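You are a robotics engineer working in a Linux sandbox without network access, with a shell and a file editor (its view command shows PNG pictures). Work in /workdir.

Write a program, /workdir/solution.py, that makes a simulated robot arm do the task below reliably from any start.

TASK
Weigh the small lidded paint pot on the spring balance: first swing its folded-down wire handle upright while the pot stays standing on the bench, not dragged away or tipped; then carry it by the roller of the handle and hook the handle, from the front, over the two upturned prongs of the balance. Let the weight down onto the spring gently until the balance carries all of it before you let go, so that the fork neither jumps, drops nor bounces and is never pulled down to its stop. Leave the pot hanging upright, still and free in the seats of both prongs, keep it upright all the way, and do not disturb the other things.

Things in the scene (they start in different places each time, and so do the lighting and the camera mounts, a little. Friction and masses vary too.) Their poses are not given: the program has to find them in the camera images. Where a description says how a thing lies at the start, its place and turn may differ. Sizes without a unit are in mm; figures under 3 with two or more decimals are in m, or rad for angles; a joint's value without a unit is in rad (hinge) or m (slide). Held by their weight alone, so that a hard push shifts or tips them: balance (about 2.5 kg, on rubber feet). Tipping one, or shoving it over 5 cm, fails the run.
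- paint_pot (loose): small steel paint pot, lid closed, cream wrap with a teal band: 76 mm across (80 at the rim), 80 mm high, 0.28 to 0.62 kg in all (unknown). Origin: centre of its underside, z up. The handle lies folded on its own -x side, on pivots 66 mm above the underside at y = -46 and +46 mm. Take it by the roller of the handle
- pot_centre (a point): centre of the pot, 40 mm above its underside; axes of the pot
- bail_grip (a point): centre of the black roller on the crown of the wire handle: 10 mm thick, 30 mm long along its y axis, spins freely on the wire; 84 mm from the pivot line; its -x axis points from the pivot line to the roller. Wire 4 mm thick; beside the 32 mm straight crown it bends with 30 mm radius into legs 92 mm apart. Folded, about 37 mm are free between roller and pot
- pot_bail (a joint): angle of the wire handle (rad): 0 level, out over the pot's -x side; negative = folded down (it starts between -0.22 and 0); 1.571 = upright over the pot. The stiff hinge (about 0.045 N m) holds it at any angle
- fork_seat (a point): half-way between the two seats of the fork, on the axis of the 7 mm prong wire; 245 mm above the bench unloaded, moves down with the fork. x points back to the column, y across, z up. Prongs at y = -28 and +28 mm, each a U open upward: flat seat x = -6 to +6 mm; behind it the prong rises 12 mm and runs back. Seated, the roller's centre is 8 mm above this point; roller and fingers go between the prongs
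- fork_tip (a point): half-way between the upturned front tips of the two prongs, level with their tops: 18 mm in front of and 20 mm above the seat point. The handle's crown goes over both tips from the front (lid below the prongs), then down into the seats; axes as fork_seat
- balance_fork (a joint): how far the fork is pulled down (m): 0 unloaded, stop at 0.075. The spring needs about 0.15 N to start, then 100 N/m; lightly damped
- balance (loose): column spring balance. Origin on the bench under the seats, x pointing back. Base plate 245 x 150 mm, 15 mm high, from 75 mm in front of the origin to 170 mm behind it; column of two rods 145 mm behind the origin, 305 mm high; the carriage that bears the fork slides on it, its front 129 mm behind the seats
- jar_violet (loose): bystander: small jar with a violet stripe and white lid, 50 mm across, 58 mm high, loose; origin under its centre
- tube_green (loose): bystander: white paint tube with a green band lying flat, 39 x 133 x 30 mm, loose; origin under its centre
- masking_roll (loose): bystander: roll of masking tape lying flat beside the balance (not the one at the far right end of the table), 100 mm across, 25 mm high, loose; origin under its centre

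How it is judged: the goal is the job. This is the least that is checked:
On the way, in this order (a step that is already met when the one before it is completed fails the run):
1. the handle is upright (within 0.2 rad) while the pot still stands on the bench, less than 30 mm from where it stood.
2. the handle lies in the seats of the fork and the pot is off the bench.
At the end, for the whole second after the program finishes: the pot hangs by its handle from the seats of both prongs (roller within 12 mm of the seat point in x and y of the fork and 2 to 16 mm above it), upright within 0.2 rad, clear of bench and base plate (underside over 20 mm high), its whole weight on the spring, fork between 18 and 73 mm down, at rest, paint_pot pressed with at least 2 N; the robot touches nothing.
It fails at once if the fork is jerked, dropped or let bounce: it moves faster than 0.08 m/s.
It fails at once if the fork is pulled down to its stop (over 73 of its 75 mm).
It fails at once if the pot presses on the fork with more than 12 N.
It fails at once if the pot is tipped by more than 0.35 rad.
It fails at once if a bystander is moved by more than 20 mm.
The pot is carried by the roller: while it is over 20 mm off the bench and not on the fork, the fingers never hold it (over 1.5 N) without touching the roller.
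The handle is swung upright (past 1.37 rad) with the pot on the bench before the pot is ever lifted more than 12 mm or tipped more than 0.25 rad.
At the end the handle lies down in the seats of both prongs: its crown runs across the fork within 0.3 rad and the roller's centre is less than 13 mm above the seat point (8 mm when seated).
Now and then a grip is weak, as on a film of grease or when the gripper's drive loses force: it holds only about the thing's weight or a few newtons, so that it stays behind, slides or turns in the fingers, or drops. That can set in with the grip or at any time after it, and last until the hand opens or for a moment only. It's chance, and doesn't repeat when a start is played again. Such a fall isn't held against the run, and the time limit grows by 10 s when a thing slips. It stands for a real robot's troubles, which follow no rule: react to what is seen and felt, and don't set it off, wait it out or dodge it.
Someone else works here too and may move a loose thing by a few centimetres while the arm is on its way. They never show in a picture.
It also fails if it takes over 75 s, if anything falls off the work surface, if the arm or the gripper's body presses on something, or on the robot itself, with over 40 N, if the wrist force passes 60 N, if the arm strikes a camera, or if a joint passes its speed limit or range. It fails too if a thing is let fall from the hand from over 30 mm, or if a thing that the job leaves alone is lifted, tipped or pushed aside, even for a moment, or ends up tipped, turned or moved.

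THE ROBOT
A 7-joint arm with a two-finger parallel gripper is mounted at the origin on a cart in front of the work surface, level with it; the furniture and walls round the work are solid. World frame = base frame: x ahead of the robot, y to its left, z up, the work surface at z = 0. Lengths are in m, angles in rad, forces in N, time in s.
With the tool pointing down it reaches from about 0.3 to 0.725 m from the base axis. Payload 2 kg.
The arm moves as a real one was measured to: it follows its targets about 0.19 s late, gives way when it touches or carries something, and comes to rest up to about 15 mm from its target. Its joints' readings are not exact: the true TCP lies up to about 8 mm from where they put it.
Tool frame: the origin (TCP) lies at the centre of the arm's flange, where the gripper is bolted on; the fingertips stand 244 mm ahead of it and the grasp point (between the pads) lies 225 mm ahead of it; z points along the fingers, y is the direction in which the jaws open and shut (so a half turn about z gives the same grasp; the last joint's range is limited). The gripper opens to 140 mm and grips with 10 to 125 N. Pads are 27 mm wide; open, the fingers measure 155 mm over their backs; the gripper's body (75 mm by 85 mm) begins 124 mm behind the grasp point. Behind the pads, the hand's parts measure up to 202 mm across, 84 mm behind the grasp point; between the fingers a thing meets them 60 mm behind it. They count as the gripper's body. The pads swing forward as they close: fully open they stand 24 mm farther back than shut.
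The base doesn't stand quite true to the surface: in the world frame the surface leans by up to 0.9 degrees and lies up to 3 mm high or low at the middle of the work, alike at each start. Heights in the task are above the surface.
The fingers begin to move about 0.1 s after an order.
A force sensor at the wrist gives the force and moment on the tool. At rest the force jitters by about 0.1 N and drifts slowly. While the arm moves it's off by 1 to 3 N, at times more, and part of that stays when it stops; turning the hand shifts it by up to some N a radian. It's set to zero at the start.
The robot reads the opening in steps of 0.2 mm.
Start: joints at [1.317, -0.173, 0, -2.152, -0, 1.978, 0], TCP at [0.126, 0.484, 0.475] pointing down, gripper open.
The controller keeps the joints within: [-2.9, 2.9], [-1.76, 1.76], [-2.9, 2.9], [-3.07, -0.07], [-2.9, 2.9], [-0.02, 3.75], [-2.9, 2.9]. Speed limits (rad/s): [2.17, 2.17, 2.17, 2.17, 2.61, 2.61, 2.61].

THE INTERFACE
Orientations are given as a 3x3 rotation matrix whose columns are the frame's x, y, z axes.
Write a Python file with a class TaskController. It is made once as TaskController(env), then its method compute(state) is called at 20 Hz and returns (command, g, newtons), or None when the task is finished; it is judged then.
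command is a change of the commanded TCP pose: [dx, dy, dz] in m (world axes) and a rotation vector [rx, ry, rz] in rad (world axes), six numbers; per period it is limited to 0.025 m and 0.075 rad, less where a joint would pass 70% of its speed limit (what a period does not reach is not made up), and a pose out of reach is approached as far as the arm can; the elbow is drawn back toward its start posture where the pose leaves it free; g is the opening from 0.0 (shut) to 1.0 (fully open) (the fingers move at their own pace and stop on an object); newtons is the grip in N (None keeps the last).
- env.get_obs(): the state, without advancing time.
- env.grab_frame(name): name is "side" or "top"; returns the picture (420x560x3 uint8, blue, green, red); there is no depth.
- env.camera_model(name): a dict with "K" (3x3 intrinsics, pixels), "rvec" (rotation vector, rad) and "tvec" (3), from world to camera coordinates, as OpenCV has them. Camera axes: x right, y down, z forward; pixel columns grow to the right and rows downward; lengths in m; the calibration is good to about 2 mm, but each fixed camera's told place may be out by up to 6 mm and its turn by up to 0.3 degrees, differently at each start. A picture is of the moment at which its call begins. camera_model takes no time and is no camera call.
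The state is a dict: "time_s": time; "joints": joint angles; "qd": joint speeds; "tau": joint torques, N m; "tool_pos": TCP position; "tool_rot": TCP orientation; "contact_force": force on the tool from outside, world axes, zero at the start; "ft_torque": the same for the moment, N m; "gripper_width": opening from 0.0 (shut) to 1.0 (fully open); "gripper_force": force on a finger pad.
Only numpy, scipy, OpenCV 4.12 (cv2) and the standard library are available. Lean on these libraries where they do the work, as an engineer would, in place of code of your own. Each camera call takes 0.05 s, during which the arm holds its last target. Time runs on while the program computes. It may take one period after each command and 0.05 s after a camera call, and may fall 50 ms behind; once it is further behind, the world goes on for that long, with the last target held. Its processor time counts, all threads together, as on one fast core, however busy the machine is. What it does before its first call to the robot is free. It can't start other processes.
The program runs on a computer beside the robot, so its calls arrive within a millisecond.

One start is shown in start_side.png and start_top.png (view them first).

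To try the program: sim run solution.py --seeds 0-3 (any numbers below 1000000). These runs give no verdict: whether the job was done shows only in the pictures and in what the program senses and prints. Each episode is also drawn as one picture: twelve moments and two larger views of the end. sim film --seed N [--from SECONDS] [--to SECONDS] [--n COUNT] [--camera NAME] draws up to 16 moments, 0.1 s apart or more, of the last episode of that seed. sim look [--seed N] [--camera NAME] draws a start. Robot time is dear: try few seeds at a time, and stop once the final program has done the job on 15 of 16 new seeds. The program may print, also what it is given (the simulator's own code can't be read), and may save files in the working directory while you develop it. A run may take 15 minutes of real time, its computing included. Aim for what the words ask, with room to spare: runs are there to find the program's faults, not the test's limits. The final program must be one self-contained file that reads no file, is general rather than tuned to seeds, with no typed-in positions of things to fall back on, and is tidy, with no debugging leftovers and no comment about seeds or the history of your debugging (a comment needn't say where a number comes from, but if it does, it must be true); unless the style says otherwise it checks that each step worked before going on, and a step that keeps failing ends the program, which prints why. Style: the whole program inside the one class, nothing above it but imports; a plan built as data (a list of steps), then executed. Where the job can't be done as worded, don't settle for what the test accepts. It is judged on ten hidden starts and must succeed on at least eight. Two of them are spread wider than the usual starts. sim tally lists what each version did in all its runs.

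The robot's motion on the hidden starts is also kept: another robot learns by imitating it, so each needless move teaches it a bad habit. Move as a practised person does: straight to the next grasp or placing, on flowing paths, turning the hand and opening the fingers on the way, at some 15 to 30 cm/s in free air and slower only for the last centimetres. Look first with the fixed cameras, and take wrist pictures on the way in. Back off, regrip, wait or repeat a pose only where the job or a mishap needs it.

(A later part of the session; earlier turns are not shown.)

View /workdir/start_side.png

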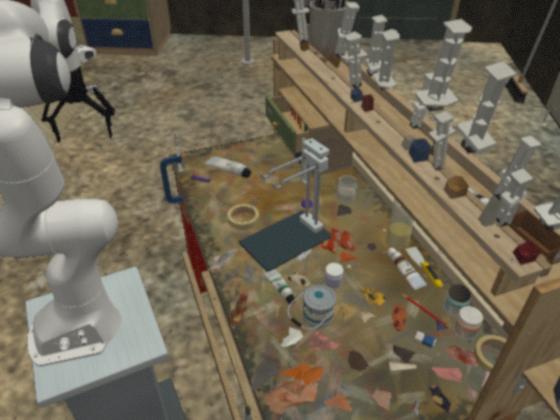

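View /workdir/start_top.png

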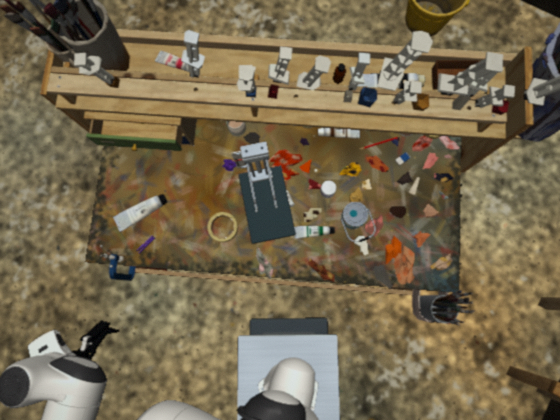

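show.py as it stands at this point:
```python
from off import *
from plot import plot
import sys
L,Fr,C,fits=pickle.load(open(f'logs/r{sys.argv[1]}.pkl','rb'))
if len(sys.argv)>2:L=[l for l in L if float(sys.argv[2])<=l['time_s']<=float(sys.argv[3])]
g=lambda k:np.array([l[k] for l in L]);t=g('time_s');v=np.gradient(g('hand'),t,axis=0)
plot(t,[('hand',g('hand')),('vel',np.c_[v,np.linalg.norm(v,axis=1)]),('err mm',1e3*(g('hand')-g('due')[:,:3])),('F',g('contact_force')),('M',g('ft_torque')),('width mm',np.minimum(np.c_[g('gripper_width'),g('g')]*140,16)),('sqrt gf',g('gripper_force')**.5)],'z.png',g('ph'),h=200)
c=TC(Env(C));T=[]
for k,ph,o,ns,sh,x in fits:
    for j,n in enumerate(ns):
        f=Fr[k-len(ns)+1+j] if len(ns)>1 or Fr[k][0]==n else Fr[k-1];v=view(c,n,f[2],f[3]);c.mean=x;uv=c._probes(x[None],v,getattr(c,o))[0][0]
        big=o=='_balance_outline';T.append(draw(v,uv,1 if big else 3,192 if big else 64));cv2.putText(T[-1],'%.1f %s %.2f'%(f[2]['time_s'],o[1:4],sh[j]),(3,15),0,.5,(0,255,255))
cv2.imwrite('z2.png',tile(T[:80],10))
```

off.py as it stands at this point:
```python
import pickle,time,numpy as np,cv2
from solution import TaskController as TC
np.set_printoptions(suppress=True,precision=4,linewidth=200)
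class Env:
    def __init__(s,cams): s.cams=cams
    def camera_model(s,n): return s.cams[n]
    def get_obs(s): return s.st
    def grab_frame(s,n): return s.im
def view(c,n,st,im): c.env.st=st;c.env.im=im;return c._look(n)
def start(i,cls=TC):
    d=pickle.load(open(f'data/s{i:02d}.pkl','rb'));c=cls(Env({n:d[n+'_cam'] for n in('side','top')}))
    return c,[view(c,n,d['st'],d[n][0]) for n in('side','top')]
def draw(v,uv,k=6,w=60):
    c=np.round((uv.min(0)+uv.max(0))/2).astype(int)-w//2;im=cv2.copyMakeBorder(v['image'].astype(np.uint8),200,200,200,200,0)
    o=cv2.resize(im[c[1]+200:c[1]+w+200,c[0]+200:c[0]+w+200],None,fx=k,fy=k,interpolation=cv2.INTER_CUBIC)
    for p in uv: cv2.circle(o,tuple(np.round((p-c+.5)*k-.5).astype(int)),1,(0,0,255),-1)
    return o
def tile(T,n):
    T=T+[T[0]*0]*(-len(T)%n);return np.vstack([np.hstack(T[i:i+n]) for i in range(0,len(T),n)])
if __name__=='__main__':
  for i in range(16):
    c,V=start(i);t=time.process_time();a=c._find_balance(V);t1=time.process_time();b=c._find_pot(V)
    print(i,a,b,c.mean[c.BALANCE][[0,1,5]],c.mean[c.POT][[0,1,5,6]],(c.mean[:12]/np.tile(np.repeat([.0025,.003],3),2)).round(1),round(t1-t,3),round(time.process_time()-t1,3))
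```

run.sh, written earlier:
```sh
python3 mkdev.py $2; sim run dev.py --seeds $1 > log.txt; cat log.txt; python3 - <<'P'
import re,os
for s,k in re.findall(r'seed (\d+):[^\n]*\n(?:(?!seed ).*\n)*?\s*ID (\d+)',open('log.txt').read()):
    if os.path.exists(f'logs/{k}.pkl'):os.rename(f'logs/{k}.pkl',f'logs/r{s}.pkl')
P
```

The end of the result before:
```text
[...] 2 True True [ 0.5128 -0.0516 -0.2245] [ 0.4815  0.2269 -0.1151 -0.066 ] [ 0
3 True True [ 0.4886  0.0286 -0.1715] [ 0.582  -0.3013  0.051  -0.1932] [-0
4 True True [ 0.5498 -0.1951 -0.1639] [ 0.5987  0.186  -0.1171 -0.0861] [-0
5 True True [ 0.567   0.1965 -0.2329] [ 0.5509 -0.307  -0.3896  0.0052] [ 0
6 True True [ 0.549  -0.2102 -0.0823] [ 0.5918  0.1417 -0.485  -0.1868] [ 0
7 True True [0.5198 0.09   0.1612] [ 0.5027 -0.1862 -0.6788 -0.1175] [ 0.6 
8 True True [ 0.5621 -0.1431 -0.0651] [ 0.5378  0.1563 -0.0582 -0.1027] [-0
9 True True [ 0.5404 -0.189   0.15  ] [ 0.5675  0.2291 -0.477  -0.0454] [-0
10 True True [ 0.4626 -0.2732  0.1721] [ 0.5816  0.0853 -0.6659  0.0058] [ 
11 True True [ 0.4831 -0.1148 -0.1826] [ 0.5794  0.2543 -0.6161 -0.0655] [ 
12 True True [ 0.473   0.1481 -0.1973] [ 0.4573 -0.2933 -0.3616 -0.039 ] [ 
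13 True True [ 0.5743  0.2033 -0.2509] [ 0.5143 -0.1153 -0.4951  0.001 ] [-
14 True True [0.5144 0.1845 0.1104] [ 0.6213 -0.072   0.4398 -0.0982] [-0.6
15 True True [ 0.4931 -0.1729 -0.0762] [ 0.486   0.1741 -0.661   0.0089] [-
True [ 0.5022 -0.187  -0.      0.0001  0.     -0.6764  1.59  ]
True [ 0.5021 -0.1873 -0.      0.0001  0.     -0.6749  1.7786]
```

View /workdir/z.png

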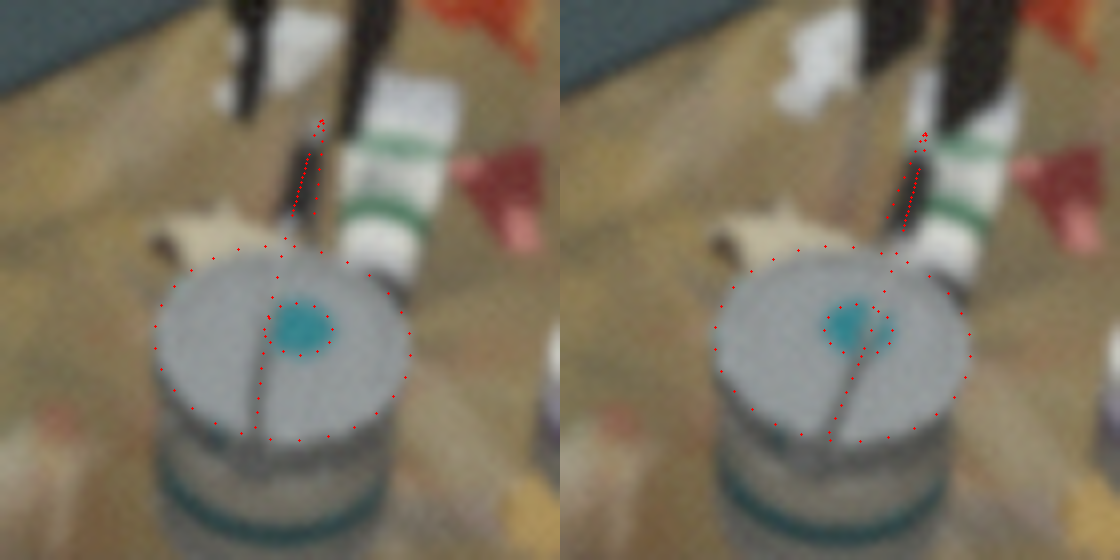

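```bash
cd /workdir; sh run.sh 0,1,10,14; python3 show.py 0
```

View /workdir/z.png

View /workdir/z2.png

```text
seed 0: ran (16.92 s, 0.07 s of it while the program computed)
  peaks (forces smoothed over 0.04 s; joint_speed as a share of its limit): {'wrist_N': 6.72, 'joint_speed': 0.33}
  printed:
    ID 013549
     0.2 survey (array([ 0.5972,  0.099 , -0.    ,  0.    , -0.    , -0.2476, -0.0094]), array([ 0.4688, -0.0579,  0.1085]))
     3.6 reach 
     3.9 grip (array([-0.0009,  0.0033]), array([ 0.0041,  0.0551, -0.2395]))
     6.0 swing ('drag 0.0013', 'up 0.0021 lean 0.014')
     9.9 carry W 4.55 hold 0.0021
     12.7 lower ('W 4.78 seat -0.0001', array([-0.0002,  0.0006,  0.205 ]), array([ 0.5097,  0.0992, -0.0488]))
     14.0 release 
     15.6 withdraw [-0.3356 -0.0888  0.4912]
    15.6 s: the pot hangs on the balance
seed 1: ran (18.77 s, 0.07 s of it while the program computed)
  peaks (forces smoothed over 0.04 s; joint_speed as a share of its limit): {'wrist_N': 5.98, 'joint_speed': 0.51}
  printed:
    ID 592966
     0.2 survey (array([ 0.53  , -0.2786, -0.    , -0.    ,  0.    ,  0.3646, -0.2216]), array([ 0.4924,  0.1336, -0.0469]))
     4.8 reach 
     5.1 grip (array([-0.0003, -0.0039]), array([0.3044, 0.2998, 0.0275]))
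     7.4 swing ('drag 0.0006', 'up -0.0042 lean 0.017')
     11.5 carry W 4.48 hold -0.0042
     14.6 lower ('W 4.35 seat -0.0012', array([-0.0004,  0.0004,  0.2158]), array([-0.2894,  0.301 , -0.183 ]))
     15.9 release 
     17.5 withdraw [-0.1971 -0.2548  0.1742]
    17.5 s: the pot hangs on the balance
seed 10: ran (16.67 s, 0.07 s of it while the program computed)
  peaks (forces smoothed over 0.04 s; joint_speed as a share of its limit): {'wrist_N': 5.29, 'joint_speed': 0.34}
  printed:
    ID 056405
     0.2 survey (array([ 0.5816,  0.0853, -0.    ,  0.    , -0.    , -0.6645,  0.0066]), array([ 0.4626, -0.2732,  0.1719]))
     3.5 reach 
     3.9 grip (array([-0.0009,  0.003 ]), array([ 0.0323, -0.0098, -0.159 ]))
     6.0 swing ('drag 0.0008', 'up 0.0014 lean 0.006')
     10.1 carry W 3.71 hold 0.0014
     12.5 lower ('W 3.60 seat 0.0000', array([-0.    ,  0.0011,  0.2174]), array([ 0.1671,  0.0243, -0.0291]))
     13.8 release 
     15.4 withdraw [ 0.0226 -0.1207  0.1442]
    15.4 s: the pot hangs on the balance
seed 14: ran (17.17 s, 0.07 s of it while the program computed)
  peaks (forces smoothed over 0.04 s; joint_speed as a share of its limit): {'wrist_N': 6.25, 'joint_speed': 0.44}
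  printed:
    ID 199638
     0.2 survey (array([ 0.6212, -0.0719, -0.    ,  0.    , -0.    ,  0.4408, -0.0981]), array([0.5143, 0.1846, 0.1102]))
     4.3 reach 
     4.6 grip (array([0.0002, 0.0044]), array([ 0.1847,  0.3111, -0.1417]))
     6.8 swing ('drag 0.0006', 'up 0.0037 lean 0.019')
     10.4 carry W 4.55 hold 0.0037
     13.0 lower ('W 4.39 seat 0.0005', array([-0.0003, -0.0003,  0.2079]), array([ 0.1484,  0.0319, -0.0603]))
     14.2 release 
     15.9 withdraw [-0.1684 -0.3144  0.2685]
    15.9 s: the pot hangs on the balance
seed 0 drawn, picture: /workdir/pics/film_24_0.png
seed 1 drawn, picture: /workdir/pics/film_24_1.png
seed 10 drawn, picture: /workdir/pics/film_24_10.png
seed 14 drawn, picture: /workdir/pics/film_24_14.png
4 run
```

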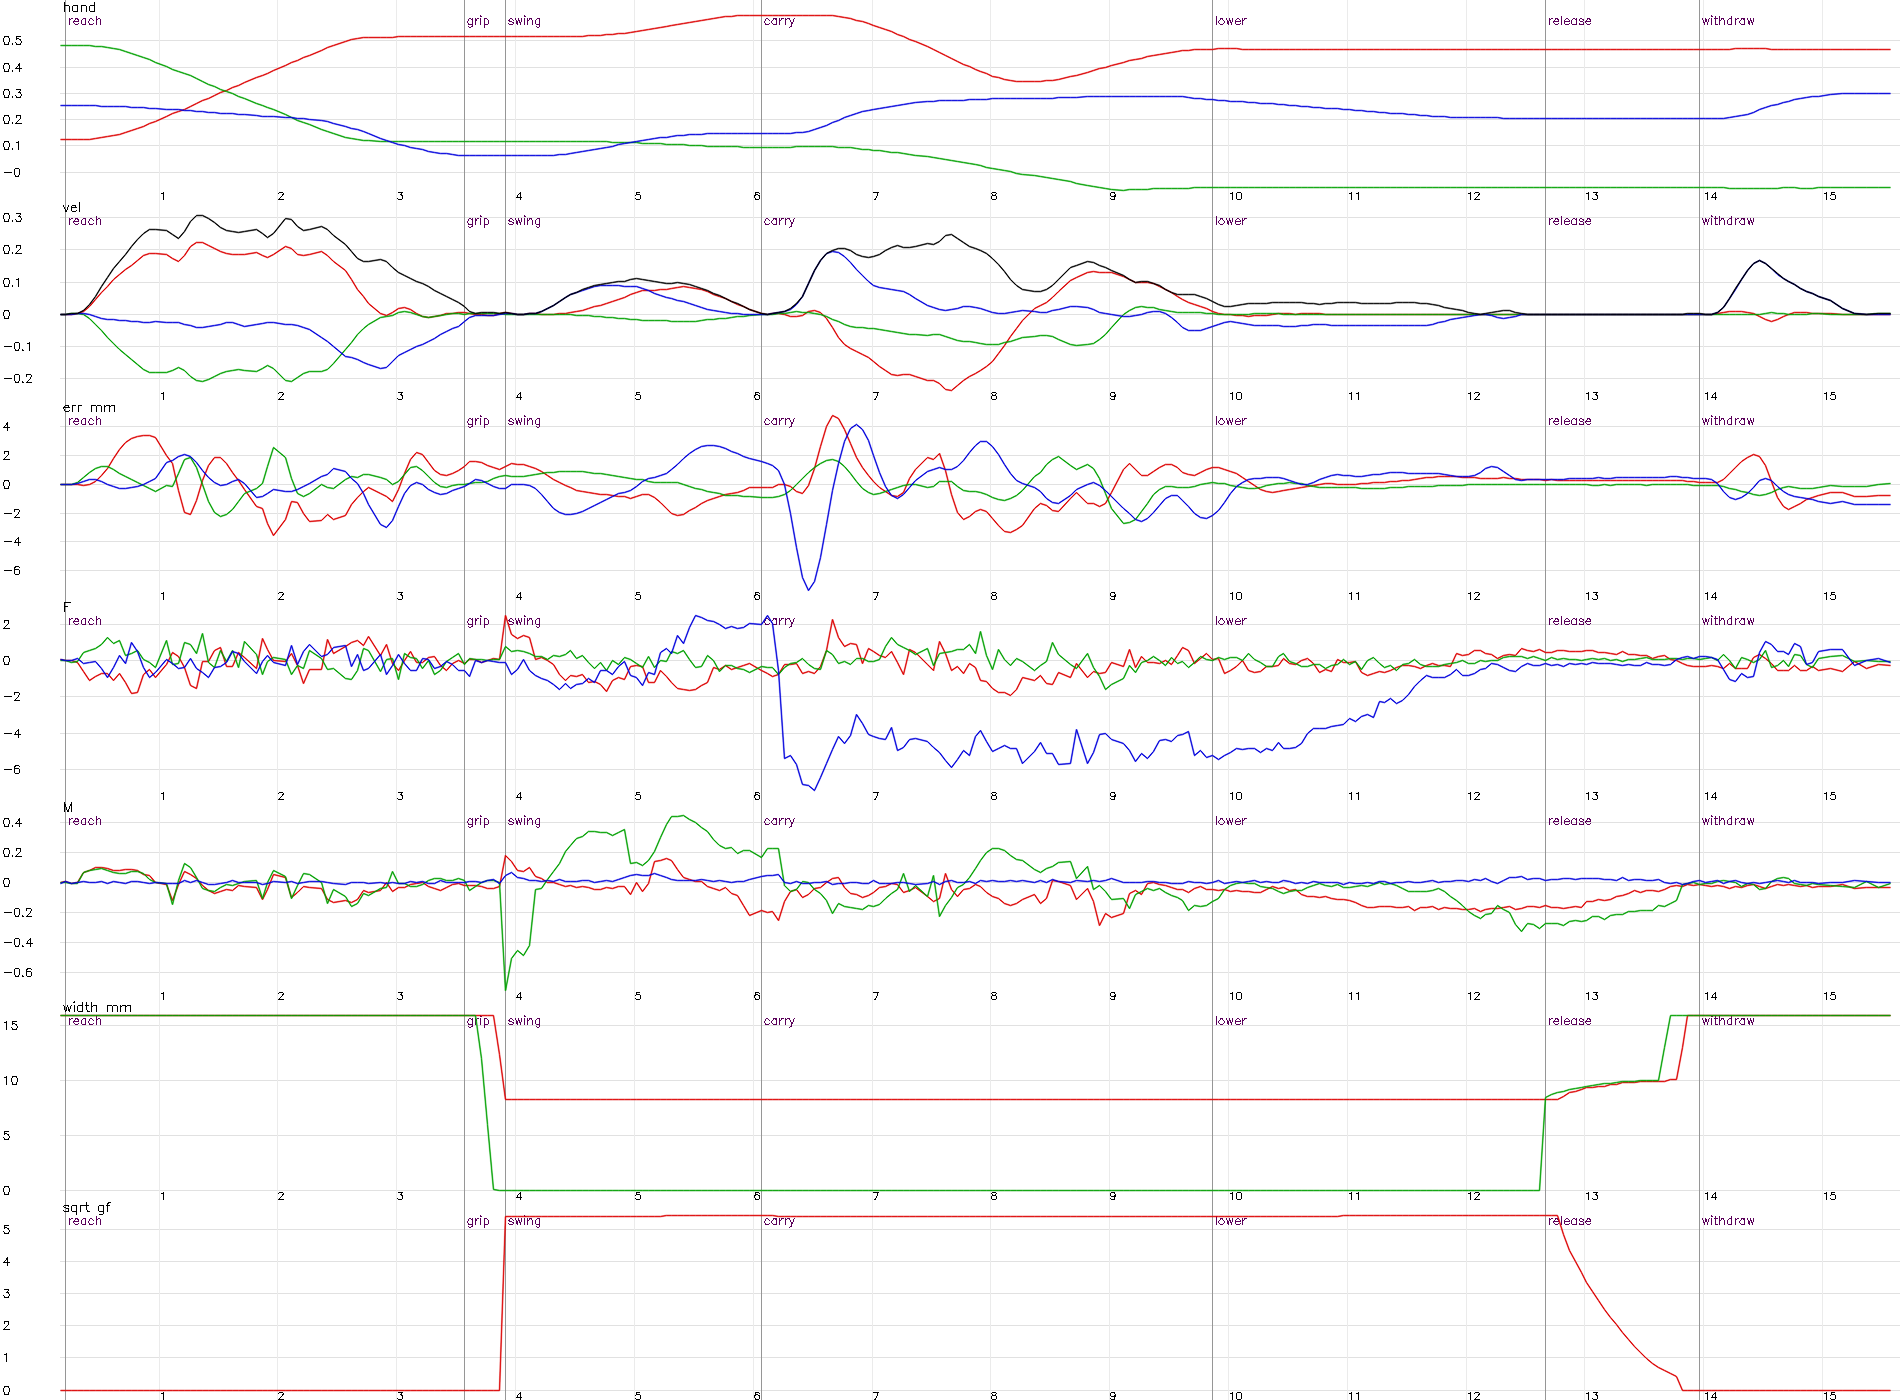

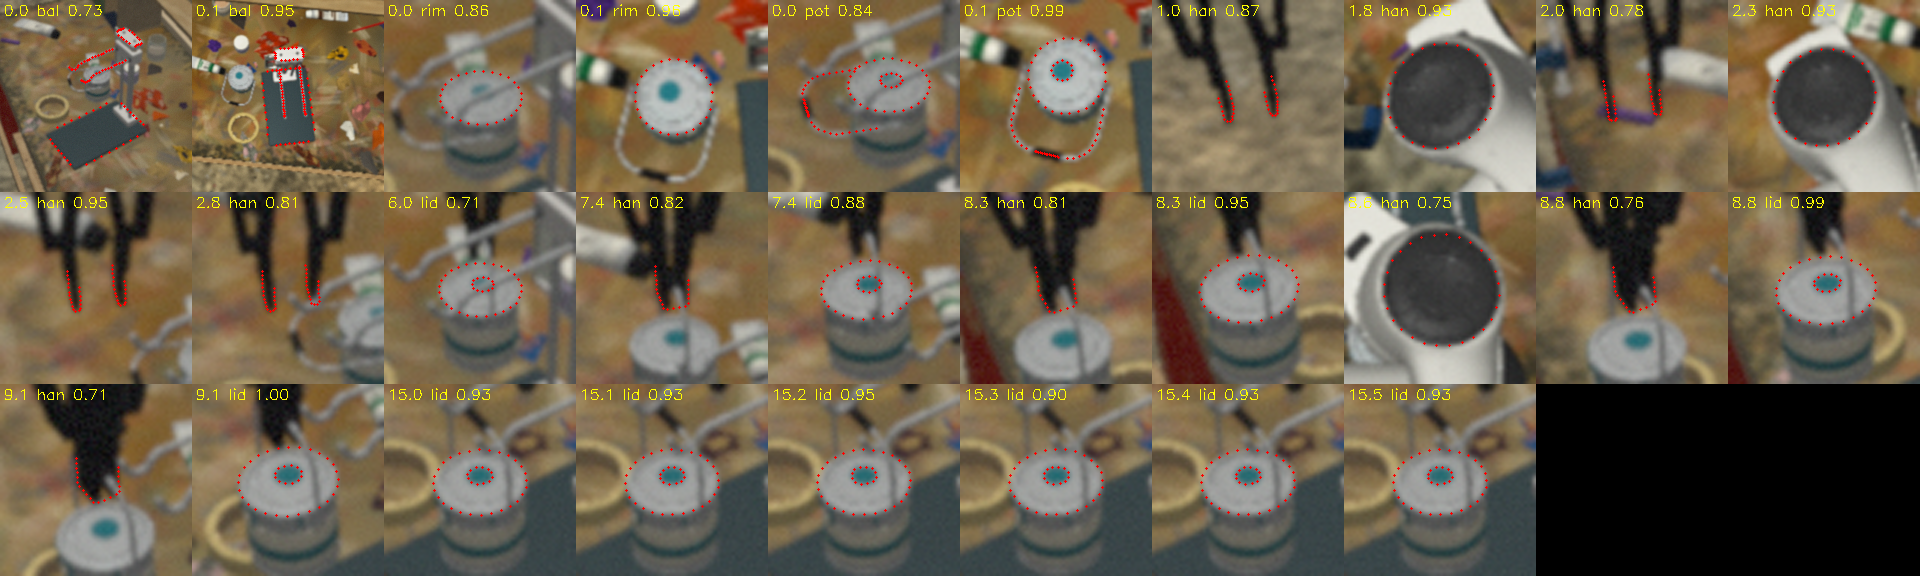

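```bash
cd /workdir; cat > stats.py <<'E'
from off import *
import sys
for s in sys.argv[1:]:
    L,Fr,C,fits=pickle.load(open(f'logs/r{s}.pkl','rb'));g=lambda k:np.array([l[k] for l in L]);t=g('time_s');ph=g('ph');F=g('contact_force')[:,2];z=g('hand')[:,2]
    if 'release' not in ph: print(s,'no release');continue
    i=np.where(ph=='release')[0];j=np.where(ph=='grip')[0][0];lo=np.where(ph=='lower')[0];v=np.gradient(z,t)
    X=np.array([f[5][19:26] for f in fits if f[1]=='withdraw']);c=TC(Env(C));c.mean=L[-1]['mean'];loc=c._in_balance_frame(X[:,:3])
    print(s,'zero %.2f  reach-mean %.2f | before rel %.2f after %.2f  diff %.2f | vmax lower %.3f | sag seen %.1f hand %.1f ptp %s xy %s'%(L[-1]['zero'][2],F[j-30:j+3].mean(),F[i[:8]].mean(),F[i[-1]-2:i[-1]+4].mean(),F[i[-1]-2:i[-1]+4].mean()-F[i[:8]].mean(),abs(v[lo[5:]]).max(),
       1e3*(.103-loc[:,2].mean()),1e3*(z[i[0]]),(np.ptp(loc,axis=0)*1e3).round(1),(loc.mean(0)[:2]*1e3).round(1)), 'move on release %.1f'%(1e3*(loc[:,2].mean()+.15-z[i[0]]-(.15-z[np.where(ph=='swing')[0][-1]]))))
E
python3 stats.py 0 1 7 10 14
```

View /workdir/pics/film_24_0.png

```text
0 zero -0.24  reach-mean -0.04 | before rel -0.20 after 0.18  diff 0.37 | vmax lower 0.038 | sag seen 50.9 hand 205.0 ptp [0.3 0.1 0.7] xy [ 1.  -0.1] move on release -5.0
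1 zero 0.03  reach-mean -0.09 | before rel -0.10 after -0.05  diff 0.05 | vmax lower 0.039 | sag seen 42.9 hand 215.8 ptp [0.2 0.1 0.6] xy [-0.5 -0.2] move on release -1.6
7 zero -0.05  reach-mean -0.00 | before rel -0.05 after 0.01  diff 0.06 | vmax lower 0.038 | sag seen 46.3 hand 205.8 ptp [0.3 0.1 0.4] xy [ 0.7 -0.4] move on release -1.7
10 zero -0.16  reach-mean -0.15 | before rel -0.18 after 0.17  diff 0.35 | vmax lower 0.037 | sag seen 37.5 hand 217.4 ptp [0.2 0.2 0.5] xy [ 1.3 -0.1] move on release -3.4
14 zero -0.14  reach-mean -0.03 | before rel -0.21 after 0.11  diff 0.32 | vmax lower 0.037 | sag seen 45.5 hand 207.9 ptp [0.6 0.2 0.3] xy [-0.1  0. ] move on release -4.2
```

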